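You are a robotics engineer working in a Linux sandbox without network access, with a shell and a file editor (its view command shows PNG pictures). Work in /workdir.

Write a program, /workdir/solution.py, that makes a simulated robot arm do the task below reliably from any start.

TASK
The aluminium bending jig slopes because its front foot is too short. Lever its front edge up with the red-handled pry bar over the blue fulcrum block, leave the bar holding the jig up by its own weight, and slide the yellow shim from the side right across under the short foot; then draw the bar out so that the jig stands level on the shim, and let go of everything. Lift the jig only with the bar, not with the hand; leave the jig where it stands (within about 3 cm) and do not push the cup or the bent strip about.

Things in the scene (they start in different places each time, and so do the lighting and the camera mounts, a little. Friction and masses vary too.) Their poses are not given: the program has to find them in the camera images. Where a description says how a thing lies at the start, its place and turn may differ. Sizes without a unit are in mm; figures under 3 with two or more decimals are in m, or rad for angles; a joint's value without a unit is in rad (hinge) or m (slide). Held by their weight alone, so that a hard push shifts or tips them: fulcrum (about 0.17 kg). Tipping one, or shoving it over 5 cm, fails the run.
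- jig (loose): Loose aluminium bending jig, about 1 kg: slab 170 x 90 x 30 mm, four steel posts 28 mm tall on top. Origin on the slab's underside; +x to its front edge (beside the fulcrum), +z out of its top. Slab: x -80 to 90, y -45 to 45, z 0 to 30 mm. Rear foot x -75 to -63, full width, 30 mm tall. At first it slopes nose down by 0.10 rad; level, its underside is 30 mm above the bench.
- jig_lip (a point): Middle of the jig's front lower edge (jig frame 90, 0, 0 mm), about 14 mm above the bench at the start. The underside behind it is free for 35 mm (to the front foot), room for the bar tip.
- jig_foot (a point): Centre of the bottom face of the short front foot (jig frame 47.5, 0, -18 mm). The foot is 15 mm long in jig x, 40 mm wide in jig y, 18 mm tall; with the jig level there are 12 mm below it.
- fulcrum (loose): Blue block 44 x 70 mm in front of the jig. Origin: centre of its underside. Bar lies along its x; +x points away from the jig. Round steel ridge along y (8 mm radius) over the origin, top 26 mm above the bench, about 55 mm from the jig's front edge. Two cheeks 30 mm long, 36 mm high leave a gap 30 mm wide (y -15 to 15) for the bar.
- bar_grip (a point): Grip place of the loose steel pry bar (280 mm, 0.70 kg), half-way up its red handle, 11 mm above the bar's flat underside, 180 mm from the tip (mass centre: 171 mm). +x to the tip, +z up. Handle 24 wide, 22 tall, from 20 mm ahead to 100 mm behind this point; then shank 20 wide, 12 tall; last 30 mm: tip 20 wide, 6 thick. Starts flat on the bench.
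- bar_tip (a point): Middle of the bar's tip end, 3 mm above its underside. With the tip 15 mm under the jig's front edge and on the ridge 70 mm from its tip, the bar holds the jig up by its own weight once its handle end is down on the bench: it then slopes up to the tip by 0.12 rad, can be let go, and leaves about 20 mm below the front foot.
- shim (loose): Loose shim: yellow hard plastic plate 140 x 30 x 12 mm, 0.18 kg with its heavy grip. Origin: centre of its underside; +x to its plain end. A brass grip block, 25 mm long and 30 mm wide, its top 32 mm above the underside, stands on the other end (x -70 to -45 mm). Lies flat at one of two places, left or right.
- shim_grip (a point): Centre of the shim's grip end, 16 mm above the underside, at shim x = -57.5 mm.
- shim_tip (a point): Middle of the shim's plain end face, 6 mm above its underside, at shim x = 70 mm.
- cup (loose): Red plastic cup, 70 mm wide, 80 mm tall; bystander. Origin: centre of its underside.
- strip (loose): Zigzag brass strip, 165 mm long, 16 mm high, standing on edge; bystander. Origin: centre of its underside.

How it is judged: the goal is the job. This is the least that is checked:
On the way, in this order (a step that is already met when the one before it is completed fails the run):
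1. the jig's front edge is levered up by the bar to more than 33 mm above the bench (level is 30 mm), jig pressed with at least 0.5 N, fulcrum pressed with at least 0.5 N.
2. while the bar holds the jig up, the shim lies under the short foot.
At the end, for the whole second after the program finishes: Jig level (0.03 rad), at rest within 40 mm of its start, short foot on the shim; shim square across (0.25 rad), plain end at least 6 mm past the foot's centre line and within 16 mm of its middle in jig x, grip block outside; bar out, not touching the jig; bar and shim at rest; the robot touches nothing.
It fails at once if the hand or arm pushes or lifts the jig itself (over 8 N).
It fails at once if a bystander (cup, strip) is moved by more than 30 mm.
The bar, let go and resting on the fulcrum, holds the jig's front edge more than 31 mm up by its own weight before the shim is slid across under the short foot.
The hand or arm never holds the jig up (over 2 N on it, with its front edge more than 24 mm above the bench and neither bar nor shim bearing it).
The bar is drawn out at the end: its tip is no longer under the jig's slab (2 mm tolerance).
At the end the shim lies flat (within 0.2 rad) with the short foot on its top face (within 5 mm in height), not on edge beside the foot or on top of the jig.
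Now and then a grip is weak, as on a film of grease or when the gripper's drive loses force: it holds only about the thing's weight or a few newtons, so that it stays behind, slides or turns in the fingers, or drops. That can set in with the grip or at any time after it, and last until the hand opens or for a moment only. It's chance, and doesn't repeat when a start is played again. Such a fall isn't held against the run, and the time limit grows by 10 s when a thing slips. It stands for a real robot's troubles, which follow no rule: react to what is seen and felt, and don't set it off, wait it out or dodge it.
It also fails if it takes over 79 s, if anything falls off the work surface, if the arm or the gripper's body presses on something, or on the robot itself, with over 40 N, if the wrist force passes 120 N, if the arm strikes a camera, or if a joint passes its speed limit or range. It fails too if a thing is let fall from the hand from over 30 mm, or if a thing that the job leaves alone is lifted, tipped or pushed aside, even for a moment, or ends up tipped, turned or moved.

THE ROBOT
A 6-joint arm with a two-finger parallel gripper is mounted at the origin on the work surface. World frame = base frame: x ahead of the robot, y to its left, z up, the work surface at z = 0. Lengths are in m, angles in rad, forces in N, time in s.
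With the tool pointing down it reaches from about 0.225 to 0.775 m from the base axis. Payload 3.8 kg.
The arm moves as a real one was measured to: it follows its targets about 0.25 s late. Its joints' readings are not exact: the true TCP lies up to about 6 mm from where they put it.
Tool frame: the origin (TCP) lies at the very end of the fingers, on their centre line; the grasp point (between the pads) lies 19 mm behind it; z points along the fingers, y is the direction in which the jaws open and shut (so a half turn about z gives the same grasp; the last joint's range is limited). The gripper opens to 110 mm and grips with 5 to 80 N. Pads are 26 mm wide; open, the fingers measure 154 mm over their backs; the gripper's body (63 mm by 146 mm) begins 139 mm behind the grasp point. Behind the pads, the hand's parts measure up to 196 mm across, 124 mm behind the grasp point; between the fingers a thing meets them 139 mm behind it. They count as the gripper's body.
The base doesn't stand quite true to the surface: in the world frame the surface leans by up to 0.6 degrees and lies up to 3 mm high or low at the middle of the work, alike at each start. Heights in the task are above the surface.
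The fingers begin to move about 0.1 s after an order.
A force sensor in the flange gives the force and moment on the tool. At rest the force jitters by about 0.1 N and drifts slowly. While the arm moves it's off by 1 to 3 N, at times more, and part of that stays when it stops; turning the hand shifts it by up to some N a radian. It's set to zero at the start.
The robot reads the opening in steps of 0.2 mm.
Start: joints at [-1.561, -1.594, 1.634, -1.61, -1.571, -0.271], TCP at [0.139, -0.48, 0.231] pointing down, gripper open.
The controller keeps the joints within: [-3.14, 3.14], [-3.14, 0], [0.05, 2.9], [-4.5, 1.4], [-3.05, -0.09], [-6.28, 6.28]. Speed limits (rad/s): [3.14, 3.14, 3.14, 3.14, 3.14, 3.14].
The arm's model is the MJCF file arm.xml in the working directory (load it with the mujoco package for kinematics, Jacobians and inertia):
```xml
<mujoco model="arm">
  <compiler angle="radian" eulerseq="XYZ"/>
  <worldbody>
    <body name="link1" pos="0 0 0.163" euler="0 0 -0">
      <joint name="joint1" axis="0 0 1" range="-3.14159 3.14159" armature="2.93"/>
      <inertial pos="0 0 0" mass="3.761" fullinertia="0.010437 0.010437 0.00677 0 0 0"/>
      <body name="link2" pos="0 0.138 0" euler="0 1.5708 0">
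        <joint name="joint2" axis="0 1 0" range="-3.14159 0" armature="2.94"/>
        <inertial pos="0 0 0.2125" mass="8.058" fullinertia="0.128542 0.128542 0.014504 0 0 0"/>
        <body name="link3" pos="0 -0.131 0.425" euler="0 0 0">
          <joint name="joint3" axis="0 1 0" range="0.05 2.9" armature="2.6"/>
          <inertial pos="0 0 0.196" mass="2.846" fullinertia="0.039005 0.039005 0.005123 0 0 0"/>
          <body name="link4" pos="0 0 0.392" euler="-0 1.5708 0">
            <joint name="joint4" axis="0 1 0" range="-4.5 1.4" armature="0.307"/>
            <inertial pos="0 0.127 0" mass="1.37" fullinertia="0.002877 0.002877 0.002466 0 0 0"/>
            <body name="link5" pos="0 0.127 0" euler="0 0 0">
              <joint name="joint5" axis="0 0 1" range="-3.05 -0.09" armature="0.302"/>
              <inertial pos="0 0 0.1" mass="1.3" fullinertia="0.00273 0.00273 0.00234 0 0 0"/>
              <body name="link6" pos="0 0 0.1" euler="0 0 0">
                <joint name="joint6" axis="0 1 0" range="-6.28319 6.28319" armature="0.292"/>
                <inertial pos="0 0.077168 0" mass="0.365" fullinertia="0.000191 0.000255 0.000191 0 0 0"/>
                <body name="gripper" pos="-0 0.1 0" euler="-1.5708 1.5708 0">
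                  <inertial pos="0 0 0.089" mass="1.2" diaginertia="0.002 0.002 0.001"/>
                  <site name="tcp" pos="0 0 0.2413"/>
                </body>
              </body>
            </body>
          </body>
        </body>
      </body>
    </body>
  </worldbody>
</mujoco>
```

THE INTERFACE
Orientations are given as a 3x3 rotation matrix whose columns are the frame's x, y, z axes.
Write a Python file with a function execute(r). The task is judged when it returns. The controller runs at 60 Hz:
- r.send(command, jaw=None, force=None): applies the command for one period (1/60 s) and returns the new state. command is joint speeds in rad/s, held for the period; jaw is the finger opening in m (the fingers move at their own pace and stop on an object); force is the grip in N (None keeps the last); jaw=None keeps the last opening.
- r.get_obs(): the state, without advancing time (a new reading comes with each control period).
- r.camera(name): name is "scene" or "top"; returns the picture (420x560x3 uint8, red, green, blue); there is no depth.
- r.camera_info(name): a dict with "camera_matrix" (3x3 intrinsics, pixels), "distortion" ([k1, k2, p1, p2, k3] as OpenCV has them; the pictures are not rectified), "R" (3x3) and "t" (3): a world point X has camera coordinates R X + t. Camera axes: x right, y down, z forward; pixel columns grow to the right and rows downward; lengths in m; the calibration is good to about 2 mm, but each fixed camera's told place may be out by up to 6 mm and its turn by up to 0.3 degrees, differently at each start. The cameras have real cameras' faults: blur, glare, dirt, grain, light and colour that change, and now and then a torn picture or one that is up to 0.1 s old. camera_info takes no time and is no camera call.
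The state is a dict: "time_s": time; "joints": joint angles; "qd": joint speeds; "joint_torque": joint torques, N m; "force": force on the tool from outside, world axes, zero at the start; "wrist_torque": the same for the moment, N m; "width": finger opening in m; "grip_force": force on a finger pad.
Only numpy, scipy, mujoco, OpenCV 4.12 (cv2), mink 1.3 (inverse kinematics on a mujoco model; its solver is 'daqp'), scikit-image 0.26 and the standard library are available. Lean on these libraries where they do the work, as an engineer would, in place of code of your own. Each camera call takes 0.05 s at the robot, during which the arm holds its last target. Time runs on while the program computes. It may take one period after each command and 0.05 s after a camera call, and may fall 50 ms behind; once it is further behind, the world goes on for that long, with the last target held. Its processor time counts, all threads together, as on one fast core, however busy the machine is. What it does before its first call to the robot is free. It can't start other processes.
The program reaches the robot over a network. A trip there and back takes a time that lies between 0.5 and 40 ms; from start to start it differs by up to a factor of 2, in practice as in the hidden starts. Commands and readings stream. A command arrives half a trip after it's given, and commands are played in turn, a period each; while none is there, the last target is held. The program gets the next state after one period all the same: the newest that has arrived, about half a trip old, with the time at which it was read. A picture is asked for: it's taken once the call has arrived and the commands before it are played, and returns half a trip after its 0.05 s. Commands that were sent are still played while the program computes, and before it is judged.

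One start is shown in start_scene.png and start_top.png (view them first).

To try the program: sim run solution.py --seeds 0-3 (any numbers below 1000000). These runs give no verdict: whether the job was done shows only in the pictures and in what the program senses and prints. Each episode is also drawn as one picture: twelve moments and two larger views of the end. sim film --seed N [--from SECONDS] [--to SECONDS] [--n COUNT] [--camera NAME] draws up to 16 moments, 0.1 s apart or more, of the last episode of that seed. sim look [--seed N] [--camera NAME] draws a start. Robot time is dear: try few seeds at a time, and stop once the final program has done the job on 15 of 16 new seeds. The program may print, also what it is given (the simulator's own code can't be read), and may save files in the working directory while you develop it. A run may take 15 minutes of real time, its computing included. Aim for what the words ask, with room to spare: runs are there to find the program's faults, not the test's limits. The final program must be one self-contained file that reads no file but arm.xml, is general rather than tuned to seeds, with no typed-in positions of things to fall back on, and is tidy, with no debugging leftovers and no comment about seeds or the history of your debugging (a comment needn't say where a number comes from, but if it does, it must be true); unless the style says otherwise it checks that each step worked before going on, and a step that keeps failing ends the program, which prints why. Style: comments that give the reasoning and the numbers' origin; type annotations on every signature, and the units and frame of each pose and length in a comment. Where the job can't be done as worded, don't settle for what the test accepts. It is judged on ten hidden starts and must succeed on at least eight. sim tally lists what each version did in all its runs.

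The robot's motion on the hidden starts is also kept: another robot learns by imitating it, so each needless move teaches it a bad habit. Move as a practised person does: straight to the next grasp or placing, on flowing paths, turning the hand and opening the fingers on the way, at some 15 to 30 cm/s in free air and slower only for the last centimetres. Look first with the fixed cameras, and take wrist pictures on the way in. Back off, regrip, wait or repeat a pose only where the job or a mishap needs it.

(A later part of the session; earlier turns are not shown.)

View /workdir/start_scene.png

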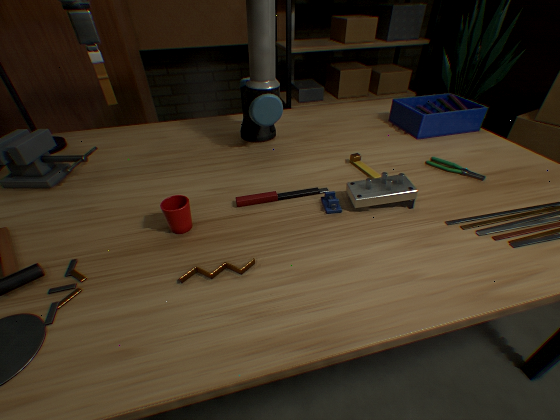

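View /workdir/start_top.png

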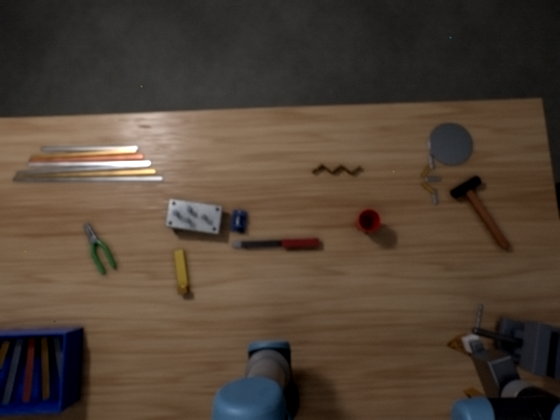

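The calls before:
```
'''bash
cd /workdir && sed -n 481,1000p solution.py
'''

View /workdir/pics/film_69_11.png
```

```text
        links = [np.vstack([a + ball, b + ball]) for a, b in zip(joints, joints[1:])]
        body = np.vstack([grid((-34, 34), (-80, 80), height) for height in (140, 242)])
        fingers = [np.vstack([finger_corners(opening, side, height) for height in (0.0, 0.14)]) for side in (-1, 1)]
        return links + [carry(hand, points) for points in (body, *fingers)]

    def wrench(self, periods: int = 4) -> Array:
        """Force (N) and moment about the flange (N m) on the tool, world axes, averaged over the last periods."""
        return np.mean(list(self.wrenches)[-periods:], 0)

    def landed(self, force: float) -> bool:
        """Whether the upward force has just jumped by `force` (N). Its level says little: it shifts as the hand turns."""
        return bool(self.wrench(2)[Z] - self.wrench(20)[Z] > force)

    def add(self, *legs: Leg) -> None:
        """Extend the queued path."""
        path = sample(self.end, legs)
        self.queue.extend(path[1:])
        self.end = path[-1]

    def tick(self, top_speed: float = 2.0) -> None:
        """Play one period, with no joint faster than `top_speed` (rad/s)."""
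        self.recent.append(self.queue.popleft() if self.queue else self.end)
        goal = self.SMOOTHING @ np.array(self.recent)
        before = self.target.q
        self.task.set_target(mink.SE3.from_matrix(pose(*goal) @ self.flip))
        speeds = mink.solve_ik(self.target, [self.task], PERIOD, "daqp", damping=1e-5)
        speeds /= max(1.0, np.abs(speeds).max() / top_speed)
        self.target.update(before + speeds * PERIOD)
        self.state = self.robot.send(speeds, jaw=self.jaw, force=self.grip)
        self.wrenches.append(np.r_[self.state["force"], self.state["wrist_torque"]])
        self.squeezes.append(self.state["grip_force"])

    def play(self, guard: Guard | None = None, within: float = 0.0015) -> bool:
        """Play the path until the hand is `within` that distance (m) of its end; True if `guard` cut in first."""
        overtime = 0
        while overtime < 45:  # The smoothing and the arm's lag have run out by then.
            if not self.queue:
                miss = self.hand()[:3, 3] - self.end[:3]
                if overtime > len(self.SMOOTHING) and np.linalg.norm(miss) < within:
                    break
                overtime += 1
            self.tick()
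            if guard is not None and guard():
                return True
        return False

    def stop(self) -> None:
        """Drop the rest of the path; the hand eases to rest."""
        self.queue.clear()
        self.end = self.recent[-1]

    def halt(self) -> None:
        """Stop at a contact. The target runs ahead of the lagging arm, so it is taken back to where the hand is."""
        self.queue.clear()
        self.end = sample(self.end, [(self.hand(), FAST)])[-1]
        self.recent.extend([self.end] * len(self.SMOOTHING))
        for _ in range(4):
            self.tick(top_speed=0.4)

    def work_jaw(self, opening: float, grip: float) -> None:
        """Order an opening (m) with a grip (N), and wait until the fingers have stopped."""
        self.jaw, self.grip = opening, grip
        widths = []
        while len(widths) < 14 or (abs(widths[-1] - widths[-4]) > 0.0005 and len(widths) < 60):
            self.tick()
            widths.append(self.state["width"])


# ---------------------------------------------------------------------------------------------------- clearance

# Points along the lower edges of the things that are carried (m, own frames).
UNDERSIDES = {"bar": grid(np.linspace(-100, 180, 29), (-12, 12)), "shim": grid(np.linspace(-70, 70, 12), (-15, 15))}
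# The hand in a thing's frame as it holds it. The bar is taken deep, as the fingers' very tips squeeze it out; when
# touched with the fingertips, the bench read between 0 and 1 mm all over the work area.
GRASPS = {"bar": pose(z=0.0035), "shim": pose(x=-0.0575, z=0.011)}
WIDTHS = {"bar": 0.024, "shim": 0.030}  # m
WIDE, NARROW = 0.034, 0.016  # m of opening beyond that width: for a thing on the bench, and for the bar in the fulcrum


def finger_points(opening: float) -> Array:
    """Points (m, hand frame) on both fingers, up to the height of the tallest thing."""
    return np.vstack([finger_corners(opening, side, height) for side in (-1, 1) for height in (0.0, 0.035, 0.07)])


def clearance(points: Array, things: dict[str, Pose], skip: Sequence[str] = ()) -> Array:
    """For each set of world points (m; sets x points x 3), the least distance (m) to a thing; negative inside one."""
    least = np.full(len(points), np.inf)
    for name, frame in things.items():
        for centre, half in SHAPES[name].boxes if name not in skip else ():
            beyond = np.abs(carry(np.linalg.inv(frame @ centre), points)) - half
            distance = np.linalg.norm(beyond.clip(0), axis=-1) + beyond.max(-1).clip(None, 0)
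            least = np.minimum(least, distance.min(-1))
    return least


def sweep(path: Array, points: Array) -> Array:
    """Points (m) of a moving frame, in the world at each of its world coordinates: sets x points x 3."""
    turns = Rotation.from_euler("ZY", path[:, 3:]).as_matrix()
    return points @ turns.transpose(0, 2, 1) + path[:, None, :3]


def route(start: Array, goal: Pose, points: Array, things: dict[str, Pose], leave: float, arrive: float) -> list[Leg]:
    """The shortest low way for the hand from the world coordinates `start` to above the world pose `goal`.

    It rises by at least `leave` and ends at least `arrive` above the goal (m). It goes higher, or bows to one
    side, only as needed to keep `points` (m, hand frame) 15 mm off the things, and low so that a drop does no harm.
    """
    end = sample(start, [(goal, FAST)])[-1]
    travel = end[:2] - start[:2]
    sideways = np.array([-travel[Y], travel[X], 0, 0, 0]) / max(np.linalg.norm(travel), 1e-6)
    options = []
    for height in 0.0, 0.04, 0.06, 0.08, 0.105, 0.13:
        first, last = start.copy(), end.copy()
        first[Z], last[Z] = max(start[Z] + leave, height), max(end[Z] + arrive, height)
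        for bow in 0.0, -0.05, 0.05, -0.1, 0.1:
            corners = [start, first, (first + last) / 2 + bow * sideways, last, end]
            length = np.linalg.norm(np.diff(corners, axis=0)[:, :3], axis=1).sum()
            legs = [(pose(*corner), speed) for corner, speed in zip(corners[1:], (0.12, FAST, FAST, BRISK))]
            options.append((length + 0.2 * abs(bow) + 0.01 * height, legs))
    ends = np.array([start, end])
    end_rooms = clearance(sweep(ends, points), things)
    best, best_spare = options[0][1], -np.inf
    for _, legs in sorted(options, key=lambda option: option[0]):
        # The smoothing and the arm's own lag together round the corners like an average over 0.55 s.
        path = convolve1d(sample(start, legs), hann(33), axis=0, mode="nearest")[::4]
        # Start and goal may be tighter than the margin; it then grows on the way from them.
        away = np.linalg.norm(path[:, None, :3] - ends[:, :3], axis=2)
        margin = (end_rooms - 0.003 + 0.15 * away).min(1).clip(None, 0.015)
        spare = (clearance(sweep(path, points), things) - margin).min()
        if spare > best_spare + 0.001:
            best, best_spare = legs, spare
        if spare >= 0:
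            break
    return best[:-1]


def free_place(name: str, wish: Pose, things: dict[str, Pose], keep_out: Array | None = None) -> Pose:
    """The world pose flat on the bench, nearest to `wish`, with room for a thing and the fingers that hold it.

    `keep_out` are world points (m) of which it must stay clear as well.
    """
    x, y, _, yaw, _ = coords(wish)
    steps = np.arange(-0.24, 0.25, 0.02)
    places = np.array([(x + dx, y + dy, 0, yaw, 0) for dx in steps for dy in steps])
    reach = np.hypot(places[:, X], places[:, Y])
    places = places[(reach > 0.33) & (reach < 0.72) & (np.abs(places[:, Y]) < 0.4)]
    places = places[np.argsort(np.hypot(places[:, X] - x, places[:, Y] - y))]
    points = np.vstack([UNDERSIDES[name], carry(GRASPS[name], finger_points(WIDTHS[name] + WIDE))])
    for batch in np.array_split(places, 12):
        for place in batch[clearance(sweep(batch, points), things, [name]) > 0.02]:
            if keep_out is None or clearance(keep_out[None], {name: pose(*place)})[0] > 0.04:
                return pose(*place)
    raise Mishap(f"there is no free place for the {name}")


# ----------------------------------------------------------------------------------------------------- the lever

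@dataclass(frozen=True)
class Lever:
    """Poses of the bar in the fulcrum. `base` is the world pose on the bench below the ridge, +x towards the jig."""
    base: Pose

    def lip_distance(self, jig: Pose) -> float:
        """How far (m) the jig's front edge is from the ridge, along the bar."""
        lip = seen_from(self.base, jig @ pose(*LIP))
        return float(lip[X, 3] + lip[Y, 3] * lip[Y, X] / lip[X, X])

    def by_tip(self, distance: float, height: float, pitch: float) -> Pose:
        """The bar with its tip's lower edge `distance` beyond the ridge and `height` above the bench (m)."""
        return self.base @ pose(distance, 0, height, 0, pitch) @ pose(-BAR_TIP)

    def on_ridge(self, level_arm: float, pitch: float, gap: float = 0.0) -> Pose:
        """The bar rolled to a pitch, `gap` above the ridge, which when level it meets `level_arm` from its tip (m)."""
        arm = level_arm - RIDGE_RADIUS * pitch
        return self.base @ pose(z=RIDGE_Z, pitch=pitch) @ pose(arm - BAR_TIP, 0, RIDGE_RADIUS + gap)


# At this pitch (rad), a tip that meets the bench just under the lip clears both lip and ridge by 7 mm.
ENTRY_PITCH = 0.55
FIRST_BITE = 0.001  # m
# The tip goes this far under the lip (m). Deeper, the jig would begin to outweigh the handle; less, and the tip
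# might lose the lip, which draws back by 5 mm as it rises.
BITE = 0.014


def seat(distance: float) -> tuple[float, float, float]:
    """For a tip on the bench `distance` (m) beyond the ridge: the pitch at which the bar meets the ridge, its
    level arm (m), and the pitch at which its handle's end then comes down on the bench."""
    low = math.atan2(RIDGE_Z, distance) + math.asin(RIDGE_RADIUS / math.hypot(distance, RIDGE_Z))
    level_arm = distance * math.cos(low) + RIDGE_Z * math.sin(low) + RIDGE_RADIUS * low
    return low, level_arm, -math.asin((RIDGE_Z + RIDGE_RADIUS) / (BAR_TIP - BAR_END - level_arm))


def choose_swing(things: dict[str, Pose], skip: Sequence[str] = ()) -> tuple[float, float, Array]:
    """The least yaw (rad) of the bar in the fulcrum's gap that brings handle and fingers down on a clear bench.

    Returns it, the room (m) that it leaves, and world points (m) of the bar and fingers when they are down.
    """
    points = np.vstack([UNDERSIDES["bar"], carry(GRASPS["bar"], finger_points(WIDTHS["bar"] + NARROW))])
    swings = np.array(sorted(np.linspace(-0.26, 0.26, 27), key=abs))  # Beyond 0.28 rad it jams between the cheeks.
    levers = [Lever(things["fulcrum"] @ pose(yaw=math.pi + swing)) for swing in swings]
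    _, level_arm, high = seat(levers[0].lip_distance(things["jig"]) + BITE)
    swept = np.array([carry(lever.on_ridge(level_arm, high), points) for lever in levers])
    room = clearance(swept, things, ["jig", "fulcrum", "bar", *skip])
    best = np.argmax(room.clip(None, 0.008))
    return float(swings[best]), float(room[best]), swept[best]


# ------------------------------------------------------------------------------------------------------ the job

class Job:
    """The steps of the job, and the world poses of the things as last seen or placed."""
    GRIPS = {"bar": 70.0, "shim": 40.0}  # N; the bar is held hard because its tip has a long lever on the pads
    SEEN = 0.55  # the share of a thing's main paint that must show its tint; glare can whiten a whole face
    ATTEMPTS = 4

    def __init__(self, robot: Any) -> None:
        self.robot, self.arm = robot, Arm(robot)
        self.lookout = self.arm.hand()  # At its start the arm hides nothing from the cameras.
        # The blur was estimated from edges in the pictures.
        self.cameras = {name: Camera(robot.camera_info(name), blur) for name, blur in (("top", 1.1), ("scene", 0.55))}
        self.things: dict[str, Pose] = {}
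        self.held: str | None = None
        self.handled = "bar"  # the thing that was held last
        self.unseen: set[str] = set()  # the things not seen since they were let go
        self.grasp = np.eye(4)  # the hand in the held thing's frame
        self.empty = np.zeros(6)  # the wrench that the empty hand last felt (N, N m, world axes)

    # Looking.

    def look(self, names: Sequence[str] = ("top", "scene"), shots: int = 1) -> list[View]:
        """Take pictures; the median of three is free of torn ones and most of the grain."""
        pictures = [np.sort([self.robot.camera(name) for _ in range(shots)], 0)[shots // 2] for name in names]
        self.arm.state = self.robot.get_obs()
        hulls = self.arm.hulls()
        return [View(self.cameras[name], picture, hulls) for name, picture in zip(names, pictures)]

    def search(self, views: list[View]) -> dict[str, list[tuple[float, Pose]]]:
        """Look for every thing all over the bench: each view's score and world pose for it."""
        finds: dict[str, list[tuple[float, Pose]]] = {name: [] for name in SHAPES}
        for view in views:
            found: dict[str, Pose] = {}
            for name in SHAPES:
                score, found[name] = view.find(name, found)
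                finds[name].append((score, found[name]))
                if name == "jig":
                    found[name] = found[name] @ pose(z=0.022)  # the slab's height half-way along it
        return finds

    def choose(self, finds: dict[str, list[tuple[float, Pose]]]) -> None:
        """Take the top camera's finds, which suffer least from parallax, unless it sees a thing much worse."""
        for name, ((top_score, top), (scene_score, scene)) in finds.items():
            if max(top_score, scene_score) < 0.3:
                raise Mishap(f"the {name} is nowhere to be seen")
            self.things[name] = top if top_score > (0.8 if name == "strip" else 0.4) * scene_score else scene
        jig, fulcrum = self.things["jig"], self.things["fulcrum"]
        if seen_from(jig, fulcrum)[X, 3] < 0:  # The jig looks the same both ways round; its front faces the fulcrum.
            jig = jig @ pose(2 * STENCILS["jig"].anchor, yaw=math.pi)
        self.things["jig"] = tilted("jig", jig @ pose(0.005), JIG_DOWN)  # The slope puts its top 5 mm forward.
        self.things["fulcrum"] = pose(*fulcrum[:3, 3], coords(jig)[YAW])

    def survey(self) -> None:
        """Find everything at the start, and register the cameras to each other where bar and fulcrum lie."""
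        views = self.look(shots=3)
        finds = self.search(views)
        self.choose(finds)
        top, scene = (view.camera for view in views)
        scene.centre += np.median([carry(a - b, (STENCILS[name].anchor, 0, 0))
                                   for name, ((_, a), (_, b)) in finds.items() if name != "cup"], 0)
        self.things["jig"] = fit("jig", [self.things["jig"]], views[:1], self.things)[0]
        gaps = []
        for name in "fulcrum", "bar":
            pair = [fit(name, [self.things[name]], [view], self.things)[0] for view in views]
            gaps.append((pair[0] - pair[1])[:3, 3])
            self.things[name] = pair[0]
        scene.centre += np.mean(gaps, 0)
        for name in "jig", "fulcrum", "bar", "strip":
            self.things[name] = fit(name, [self.things[name]], views, self.things)[0]
        # The shim lies far to one side, where the cameras agree less well, so each has an equal say.
        (first, first_share), (second, second_share) = (fit("shim", [self.things["shim"]], [view], self.things)
                                                        for view in views)
        gap = coords(seen_from(first, second))
        self.things["shim"] = first @ pose(*gap * (0.5 if np.abs(gap[:2]).max() < 0.015 else second_share > first_share))
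        # Neither camera's told place is better than the other's, so the truth is likeliest half-way between.
        self.shift_world((Camera(self.robot.camera_info("scene"), 0.0).centre - scene.centre) / 2)

    def shift_world(self, shift: Array) -> None:
        """Move all that the cameras have seen, and they with it, by `shift` (m, world)."""
        for camera in self.cameras.values():
            camera.centre += shift
        self.things = {name: pose(*shift) @ frame for name, frame in self.things.items()}

    def track(self, name: str, views: list[View], also: Sequence[Pose] = ()) -> bool:
        """Update a thing that should be where it was left, or at a world pose in `also`; False if it is not there."""
        guesses, free, stages = [self.things[name], *also], FLAT, (ROUGH, SHARP)
        if name == "jig":
            guesses = [tilted(name, guess, pitch) for guess in guesses for pitch in (JIG_UP, 0.0, JIG_DOWN)]
            free = (*FLAT, PITCH)
        elif name != "fulcrum":  # A slip moves a thing mostly along its length.
            guesses = [pose(*x * guess[:2, X]) @ guess for guess in guesses for x in (-0.03, -0.015, 0.0, 0.015, 0.03)]
        if name == "shim" and self.overlap("shim") > 0.02:
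            # It is in the jig's shadow, and too little of it shows to tell its yaw, which the fingers set.
            free, stages = (X, Y), (TINT,)
        frame, share = fit(name, guesses, views, self.things, free, stages)
        if share >= self.SEEN:
            self.things[name] = frame
            self.unseen.discard(name)
        return share >= self.SEEN

    def resurvey(self) -> None:
        """After a mishap, move the arm out of the cameras' way and find everything again."""
        self.arm.add(*self.way(self.lookout, 0.04, 0.0), (self.lookout, FAST))
        self.arm.play(within=0.01)
        views, before = self.look(shots=3), dict(self.things)
        self.choose(self.search(views))
        self.things.update(cup=before["cup"], strip=before["strip"])
        for name in "jig", "fulcrum", "shim":
            if not self.track(name, views, [before[name]]):
                self.things[name] = before[name]
        self.unseen.clear()
        # A fallen bar may lie with either end up on something.
        found = self.things["bar"]
        guesses = [found @ pose(z=z, pitch=pitch) for z, pitch in ((0, 0), (0.012, -0.12), (0.025, -0.25),
                                                                   (0.025, 0.14), (0.06, 0.33))]
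        bar, share = fit("bar", guesses, views, self.things, range(5))
        if share < self.SEEN:
            raise Mishap("the bar cannot be made out")
        ends = carry(bar, [(BAR_END, 0, 0), (BAR_TIP, 0, 0)])[:, Z]
        self.things["bar"] = tilted("bar", bar, 0.0) if ends.max() < 0.005 else bar

    # The state of the job.

    def jig_pitch(self) -> float:
        """The jig's pitch (rad): positive nose down."""
        return float(coords(self.things["jig"])[PITCH])

    def shim_at(self, depth: float) -> Pose:
        """The shim's world pose in line with the short foot, plain end `depth` (m) past the foot's centre line."""
        foot = tilted("jig", self.things["jig"], 0.0) @ pose(FOOT_X, 0, -0.030)
        side = -np.sign(seen_from(foot, np.eye(4))[Y, 3])  # from the robot's side; the other is out of reach
        return foot @ pose(yaw=side * math.pi / 2) @ pose(depth - SHIM_TIP)

    def shim_in_place(self) -> bool:
        """Whether the shim lies right across under the short foot, well inside the task's limits."""
        x, y, _, yaw, _ = coords(seen_from(self.shim_at(0.0) @ pose(SHIM_TIP), self.things["shim"] @ pose(SHIM_TIP)))
        return bool(0.022 < x < 0.068 and abs(y) < 0.011 and abs(yaw) < 0.17)

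    def overlap(self, name: str) -> float:
        """How far (m) the bar or the shim reaches in under the jig's slab; negative if it stays outside."""
        x, y, z = carry(seen_from(self.things["jig"], self.things[name]), UNDERSIDES[name]).T
        inside = np.min([LIP[X] - x, x + 0.080, JIG_HALF_WIDTH - np.abs(y)], 0)
        return float(inside[z < 0.01].max(initial=-1.0))

    # Handling.

    def hand_for(self, frame: Pose) -> Pose:
        """The hand's world pose that puts the held thing at the world pose `frame`."""
        return frame @ self.grasp

    def held_pose(self) -> Pose:
        """The held thing's world pose by the joints' readings."""
        return self.arm.hand() @ np.linalg.inv(self.grasp)

    def way(self, goal: Pose, leave: float, arrive: float) -> list[Leg]:
        """route() from the end of the queued path, for the hand with what it holds."""
        points = finger_points(WIDTHS[self.held] if self.held else self.arm.jaw)
        if self.held:
            points = np.vstack([points, carry(np.linalg.inv(self.grasp), UNDERSIDES[self.held])])
        others = {name: frame for name, frame in self.things.items() if name != self.held}
        return route(self.arm.end, goal, points, others, leave, arrive)

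    def holding(self) -> bool:
        """Whether a thing is between the closed fingers. Under a hard grip the pads give by up to 6 mm."""
        return self.held is not None and self.arm.state["width"] > WIDTHS[self.held] - 0.009

    def watch(self) -> bool:
        """The guard of every move: raises if the hand loses its thing or runs into something."""
        if self.held and not self.holding():
            raise Mishap(f"the {self.held} slipped out of the fingers")
        if np.linalg.norm((self.arm.wrench() - self.empty)[:3]) > 28.0:
            self.arm.halt()
            raise Mishap("the hand ran into something")
        return False

    def watch_grip(self) -> bool:
        """The guard of a carry: also raises if the grip goes weak, so that the thing is put down before it falls."""
        if not self.watch() and max(self.arm.squeezes) < 0.7 * self.arm.grip:
            raise Mishap(f"the grip on the {self.held} went weak")
        return False

    def reach_for(self, name: str) -> None:
        """Bring the open fingers round a thing."""
        arm, goal = self.arm, self.things[name] @ GRASPS[name]
        arm.jaw = WIDTHS[name] + (NARROW if self.things[name][Z, 3] > 0.005 else WIDE)
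        if np.abs(coords(seen_from(goal, pose(*arm.end)))[[X, Y, YAW]] * (1, 3, 0.1)).max() > 0.02:  # not round it yet
            others = {other: frame for other, frame in self.things.items() if other != name}
            arm.add(*route(arm.end, goal, finger_points(arm.jaw), others, 0.045 * (arm.end[Z] < 0.04), 0.055),
                    (pose(z=0.012) @ goal, BRISK))
        arm.add((goal, SLOW))
        if arm.play(lambda: self.watch() or (arm.landed(6.0) and math.dist(arm.hand()[:3, 3], goal[:3, 3]) < 0.04)):
            arm.halt()
            if arm.end[Z] > goal[Z, 3] + 0.005:
                raise Mishap(f"the fingers came down on something beside the {name}")
            arm.add((pose(z=0.002) @ pose(*arm.end), CREEP))  # It was only the bench.
            arm.play()
        self.empty = arm.wrench(6)

    def close_on(self, name: str) -> None:
        """Grip the thing between the fingers, which centre it and turn it square to them."""
        self.arm.work_jaw(0.0, self.GRIPS[name])
        x, _, z, _, pitch = coords(seen_from(self.things[name], self.arm.hand()))
        self.held, self.handled, self.grasp = name, name, pose(x, 0, z, 0, pitch)
        if not self.holding() or self.arm.state["width"] > WIDTHS[name] + 0.003:
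            raise Mishap(f"the fingers did not close properly on the {name}")

    def let_go(self) -> None:
        """Open the fingers, and note where the thing was left."""
        name, self.held = self.held, None
        self.things[name] = self.held_pose()
        self.unseen.add(name)
        self.arm.work_jaw(WIDTHS[name] + NARROW, self.GRIPS[name])
        self.empty = self.arm.wrench(6)

    def set_down(self, place: Pose, guard: Guard) -> None:
        """Play the path that ends just above the world pose `place`, lower the held thing to the bench, let go."""
        arm, name = self.arm, self.held
        arm.add((self.hand_for(pose(z=-0.007) @ place), 0.009))

        def landed() -> bool:
            there = np.all(np.abs(self.held_pose() - place)[:3, 3] < (0.003, 0.003, 0.012))
            return bool(there) and arm.landed(3.0)  # On the way there the force is too noisy to go by.

        arm.play(lambda: guard() or landed())
        arm.halt()
        self.let_go()
        self.things[name] = tilted(name, self.things[name], 0.0)

    def put_aside(self, wish: Pose, leave: float, guard: Guard, keep_out: Array | None = None) -> None:
        """Carry the held thing to the free place nearest the world pose `wish`, rising by `leave` (m) first."""
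        place = free_place(self.held, wish, self.things, keep_out)
        self.arm.add(*self.way(self.hand_for(place), leave, 0.025), (self.hand_for(pose(z=0.004) @ place), SLOW))
        self.set_down(place, guard)

    # The steps.

    def clear_shim(self) -> None:
        """Move the shim from where the bar's handle has to come down, as near to its slot as there is room."""
        self.reach_for("shim")
        self.close_on("shim")
        self.put_aside(self.shim_at(-0.09), 0.02, self.watch_grip, choose_swing(self.things, ["shim"])[2])

    def register_across(self) -> None:
        """The closed fingers have centred the bar, so where the cameras now see it shows their error across it."""
        expected = tilted("bar", self.held_pose(), 0.0)
        guesses = [expected @ pose(y=y) for y in (-0.008, 0.0, 0.008)]
        seen, share = fit("bar", guesses, self.look(), self.things, (X, Y))
        along, across = seen_from(expected, seen)[:2, 3]
        if share < self.SEEN or abs(across) > 0.02:
            raise Mishap("the bar is not seen between the fingers")
        self.grasp = pose(-along) @ self.grasp
        self.shift_world(-across * expected[:3, Y])

    def register_along(self) -> float:
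        """Weigh the bar (N) as it rises straight up. Its moment shows where along it the hand really is."""
        arm, start, wrenches = self.arm, self.arm.hand(), []

        def weighing() -> bool:
            moved = (arm.hand() - start)[:3, 3]
            if moved[Z] > 0.003:
                wrenches.append(arm.wrenches[-1] - self.empty)
            return self.watch_grip() or moved[Z] > 0.022

        arm.play(weighing)
        wrench = np.median(wrenches, 0)
        weight = -wrench[Z]
        if weight < 3.5:  # half of what it should be
            raise Mishap("the bar did not come up with the hand")
        error = BAR_MASS_CENTRE - wrench[3:] @ start[:3, Y] / weight - self.grasp[X, 3]
        if abs(error) < 0.016:
            self.grasp = pose(error) @ self.grasp
            self.shift_world(-error * start[:3, X])
        return weight

    def free_tip(self) -> None:
        """If the held bar's tip is under the jig, let the jig down by raising the handle, then draw the tip out."""
        arm, bar, overlap = self.arm, self.held_pose(), self.overlap("bar")
        if overlap < -0.015:
            return
        pitch = coords(bar)[PITCH]
        lever = Lever(pose(*self.things["fulcrum"][:3, 3], coords(bar)[YAW]))
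        along, across, above = -carry(np.linalg.inv(bar), carry(lever.base, (0, 0, RIDGE_Z)))
        if abs(across) < 0.015 and abs(above - RIDGE_RADIUS) < 0.006:
            lever = Lever(lever.base @ pose(0, across, above - RIDGE_RADIUS))
            level_arm = BAR_TIP + along + RIDGE_RADIUS * pitch
            # On the shim the lip stays 30 mm up and is 6 mm clear at 0.22 rad; else the tip must go down to the bench.
            last = 0.22 if self.shim_in_place() else math.asin(0.026 / level_arm)
            for step in np.linspace(0, 1, 9)[1:]:
                bar = lever.on_ridge(level_arm, pitch + (last - pitch) * step, 0.004 * max(0.0, 2 * step - 1))
                arm.add((self.hand_for(bar), SLOW))
        arm.add((self.hand_for(bar @ pose(-overlap - 0.022, 0, 0.002)), SLOW))

    def lever_up(self) -> None:
        """Take the bar, put its tip under the jig over the fulcrum, press the handle down and leave it there."""
        arm = self.arm
        self.reach_for("bar")
        self.close_on("bar")
        on_bench = abs(coords(self.things["bar"])[[Z, PITCH]]).max() < 0.004 and self.overlap("bar") < -0.015
        if on_bench:
            self.register_across()
        else:
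            self.free_tip()

        aim = self.hand_for(self.entry(0.052))  # The tip is then 16 mm above the cheeks.
        arm.add(*self.way(aim, 0.05, 0.0), (aim, BRISK))
        if on_bench:
            self.register_along()
        arm.play(self.watch_grip, within=0.002)
        self.check_grasp()
        high = self.pry()
        self.let_go()
```

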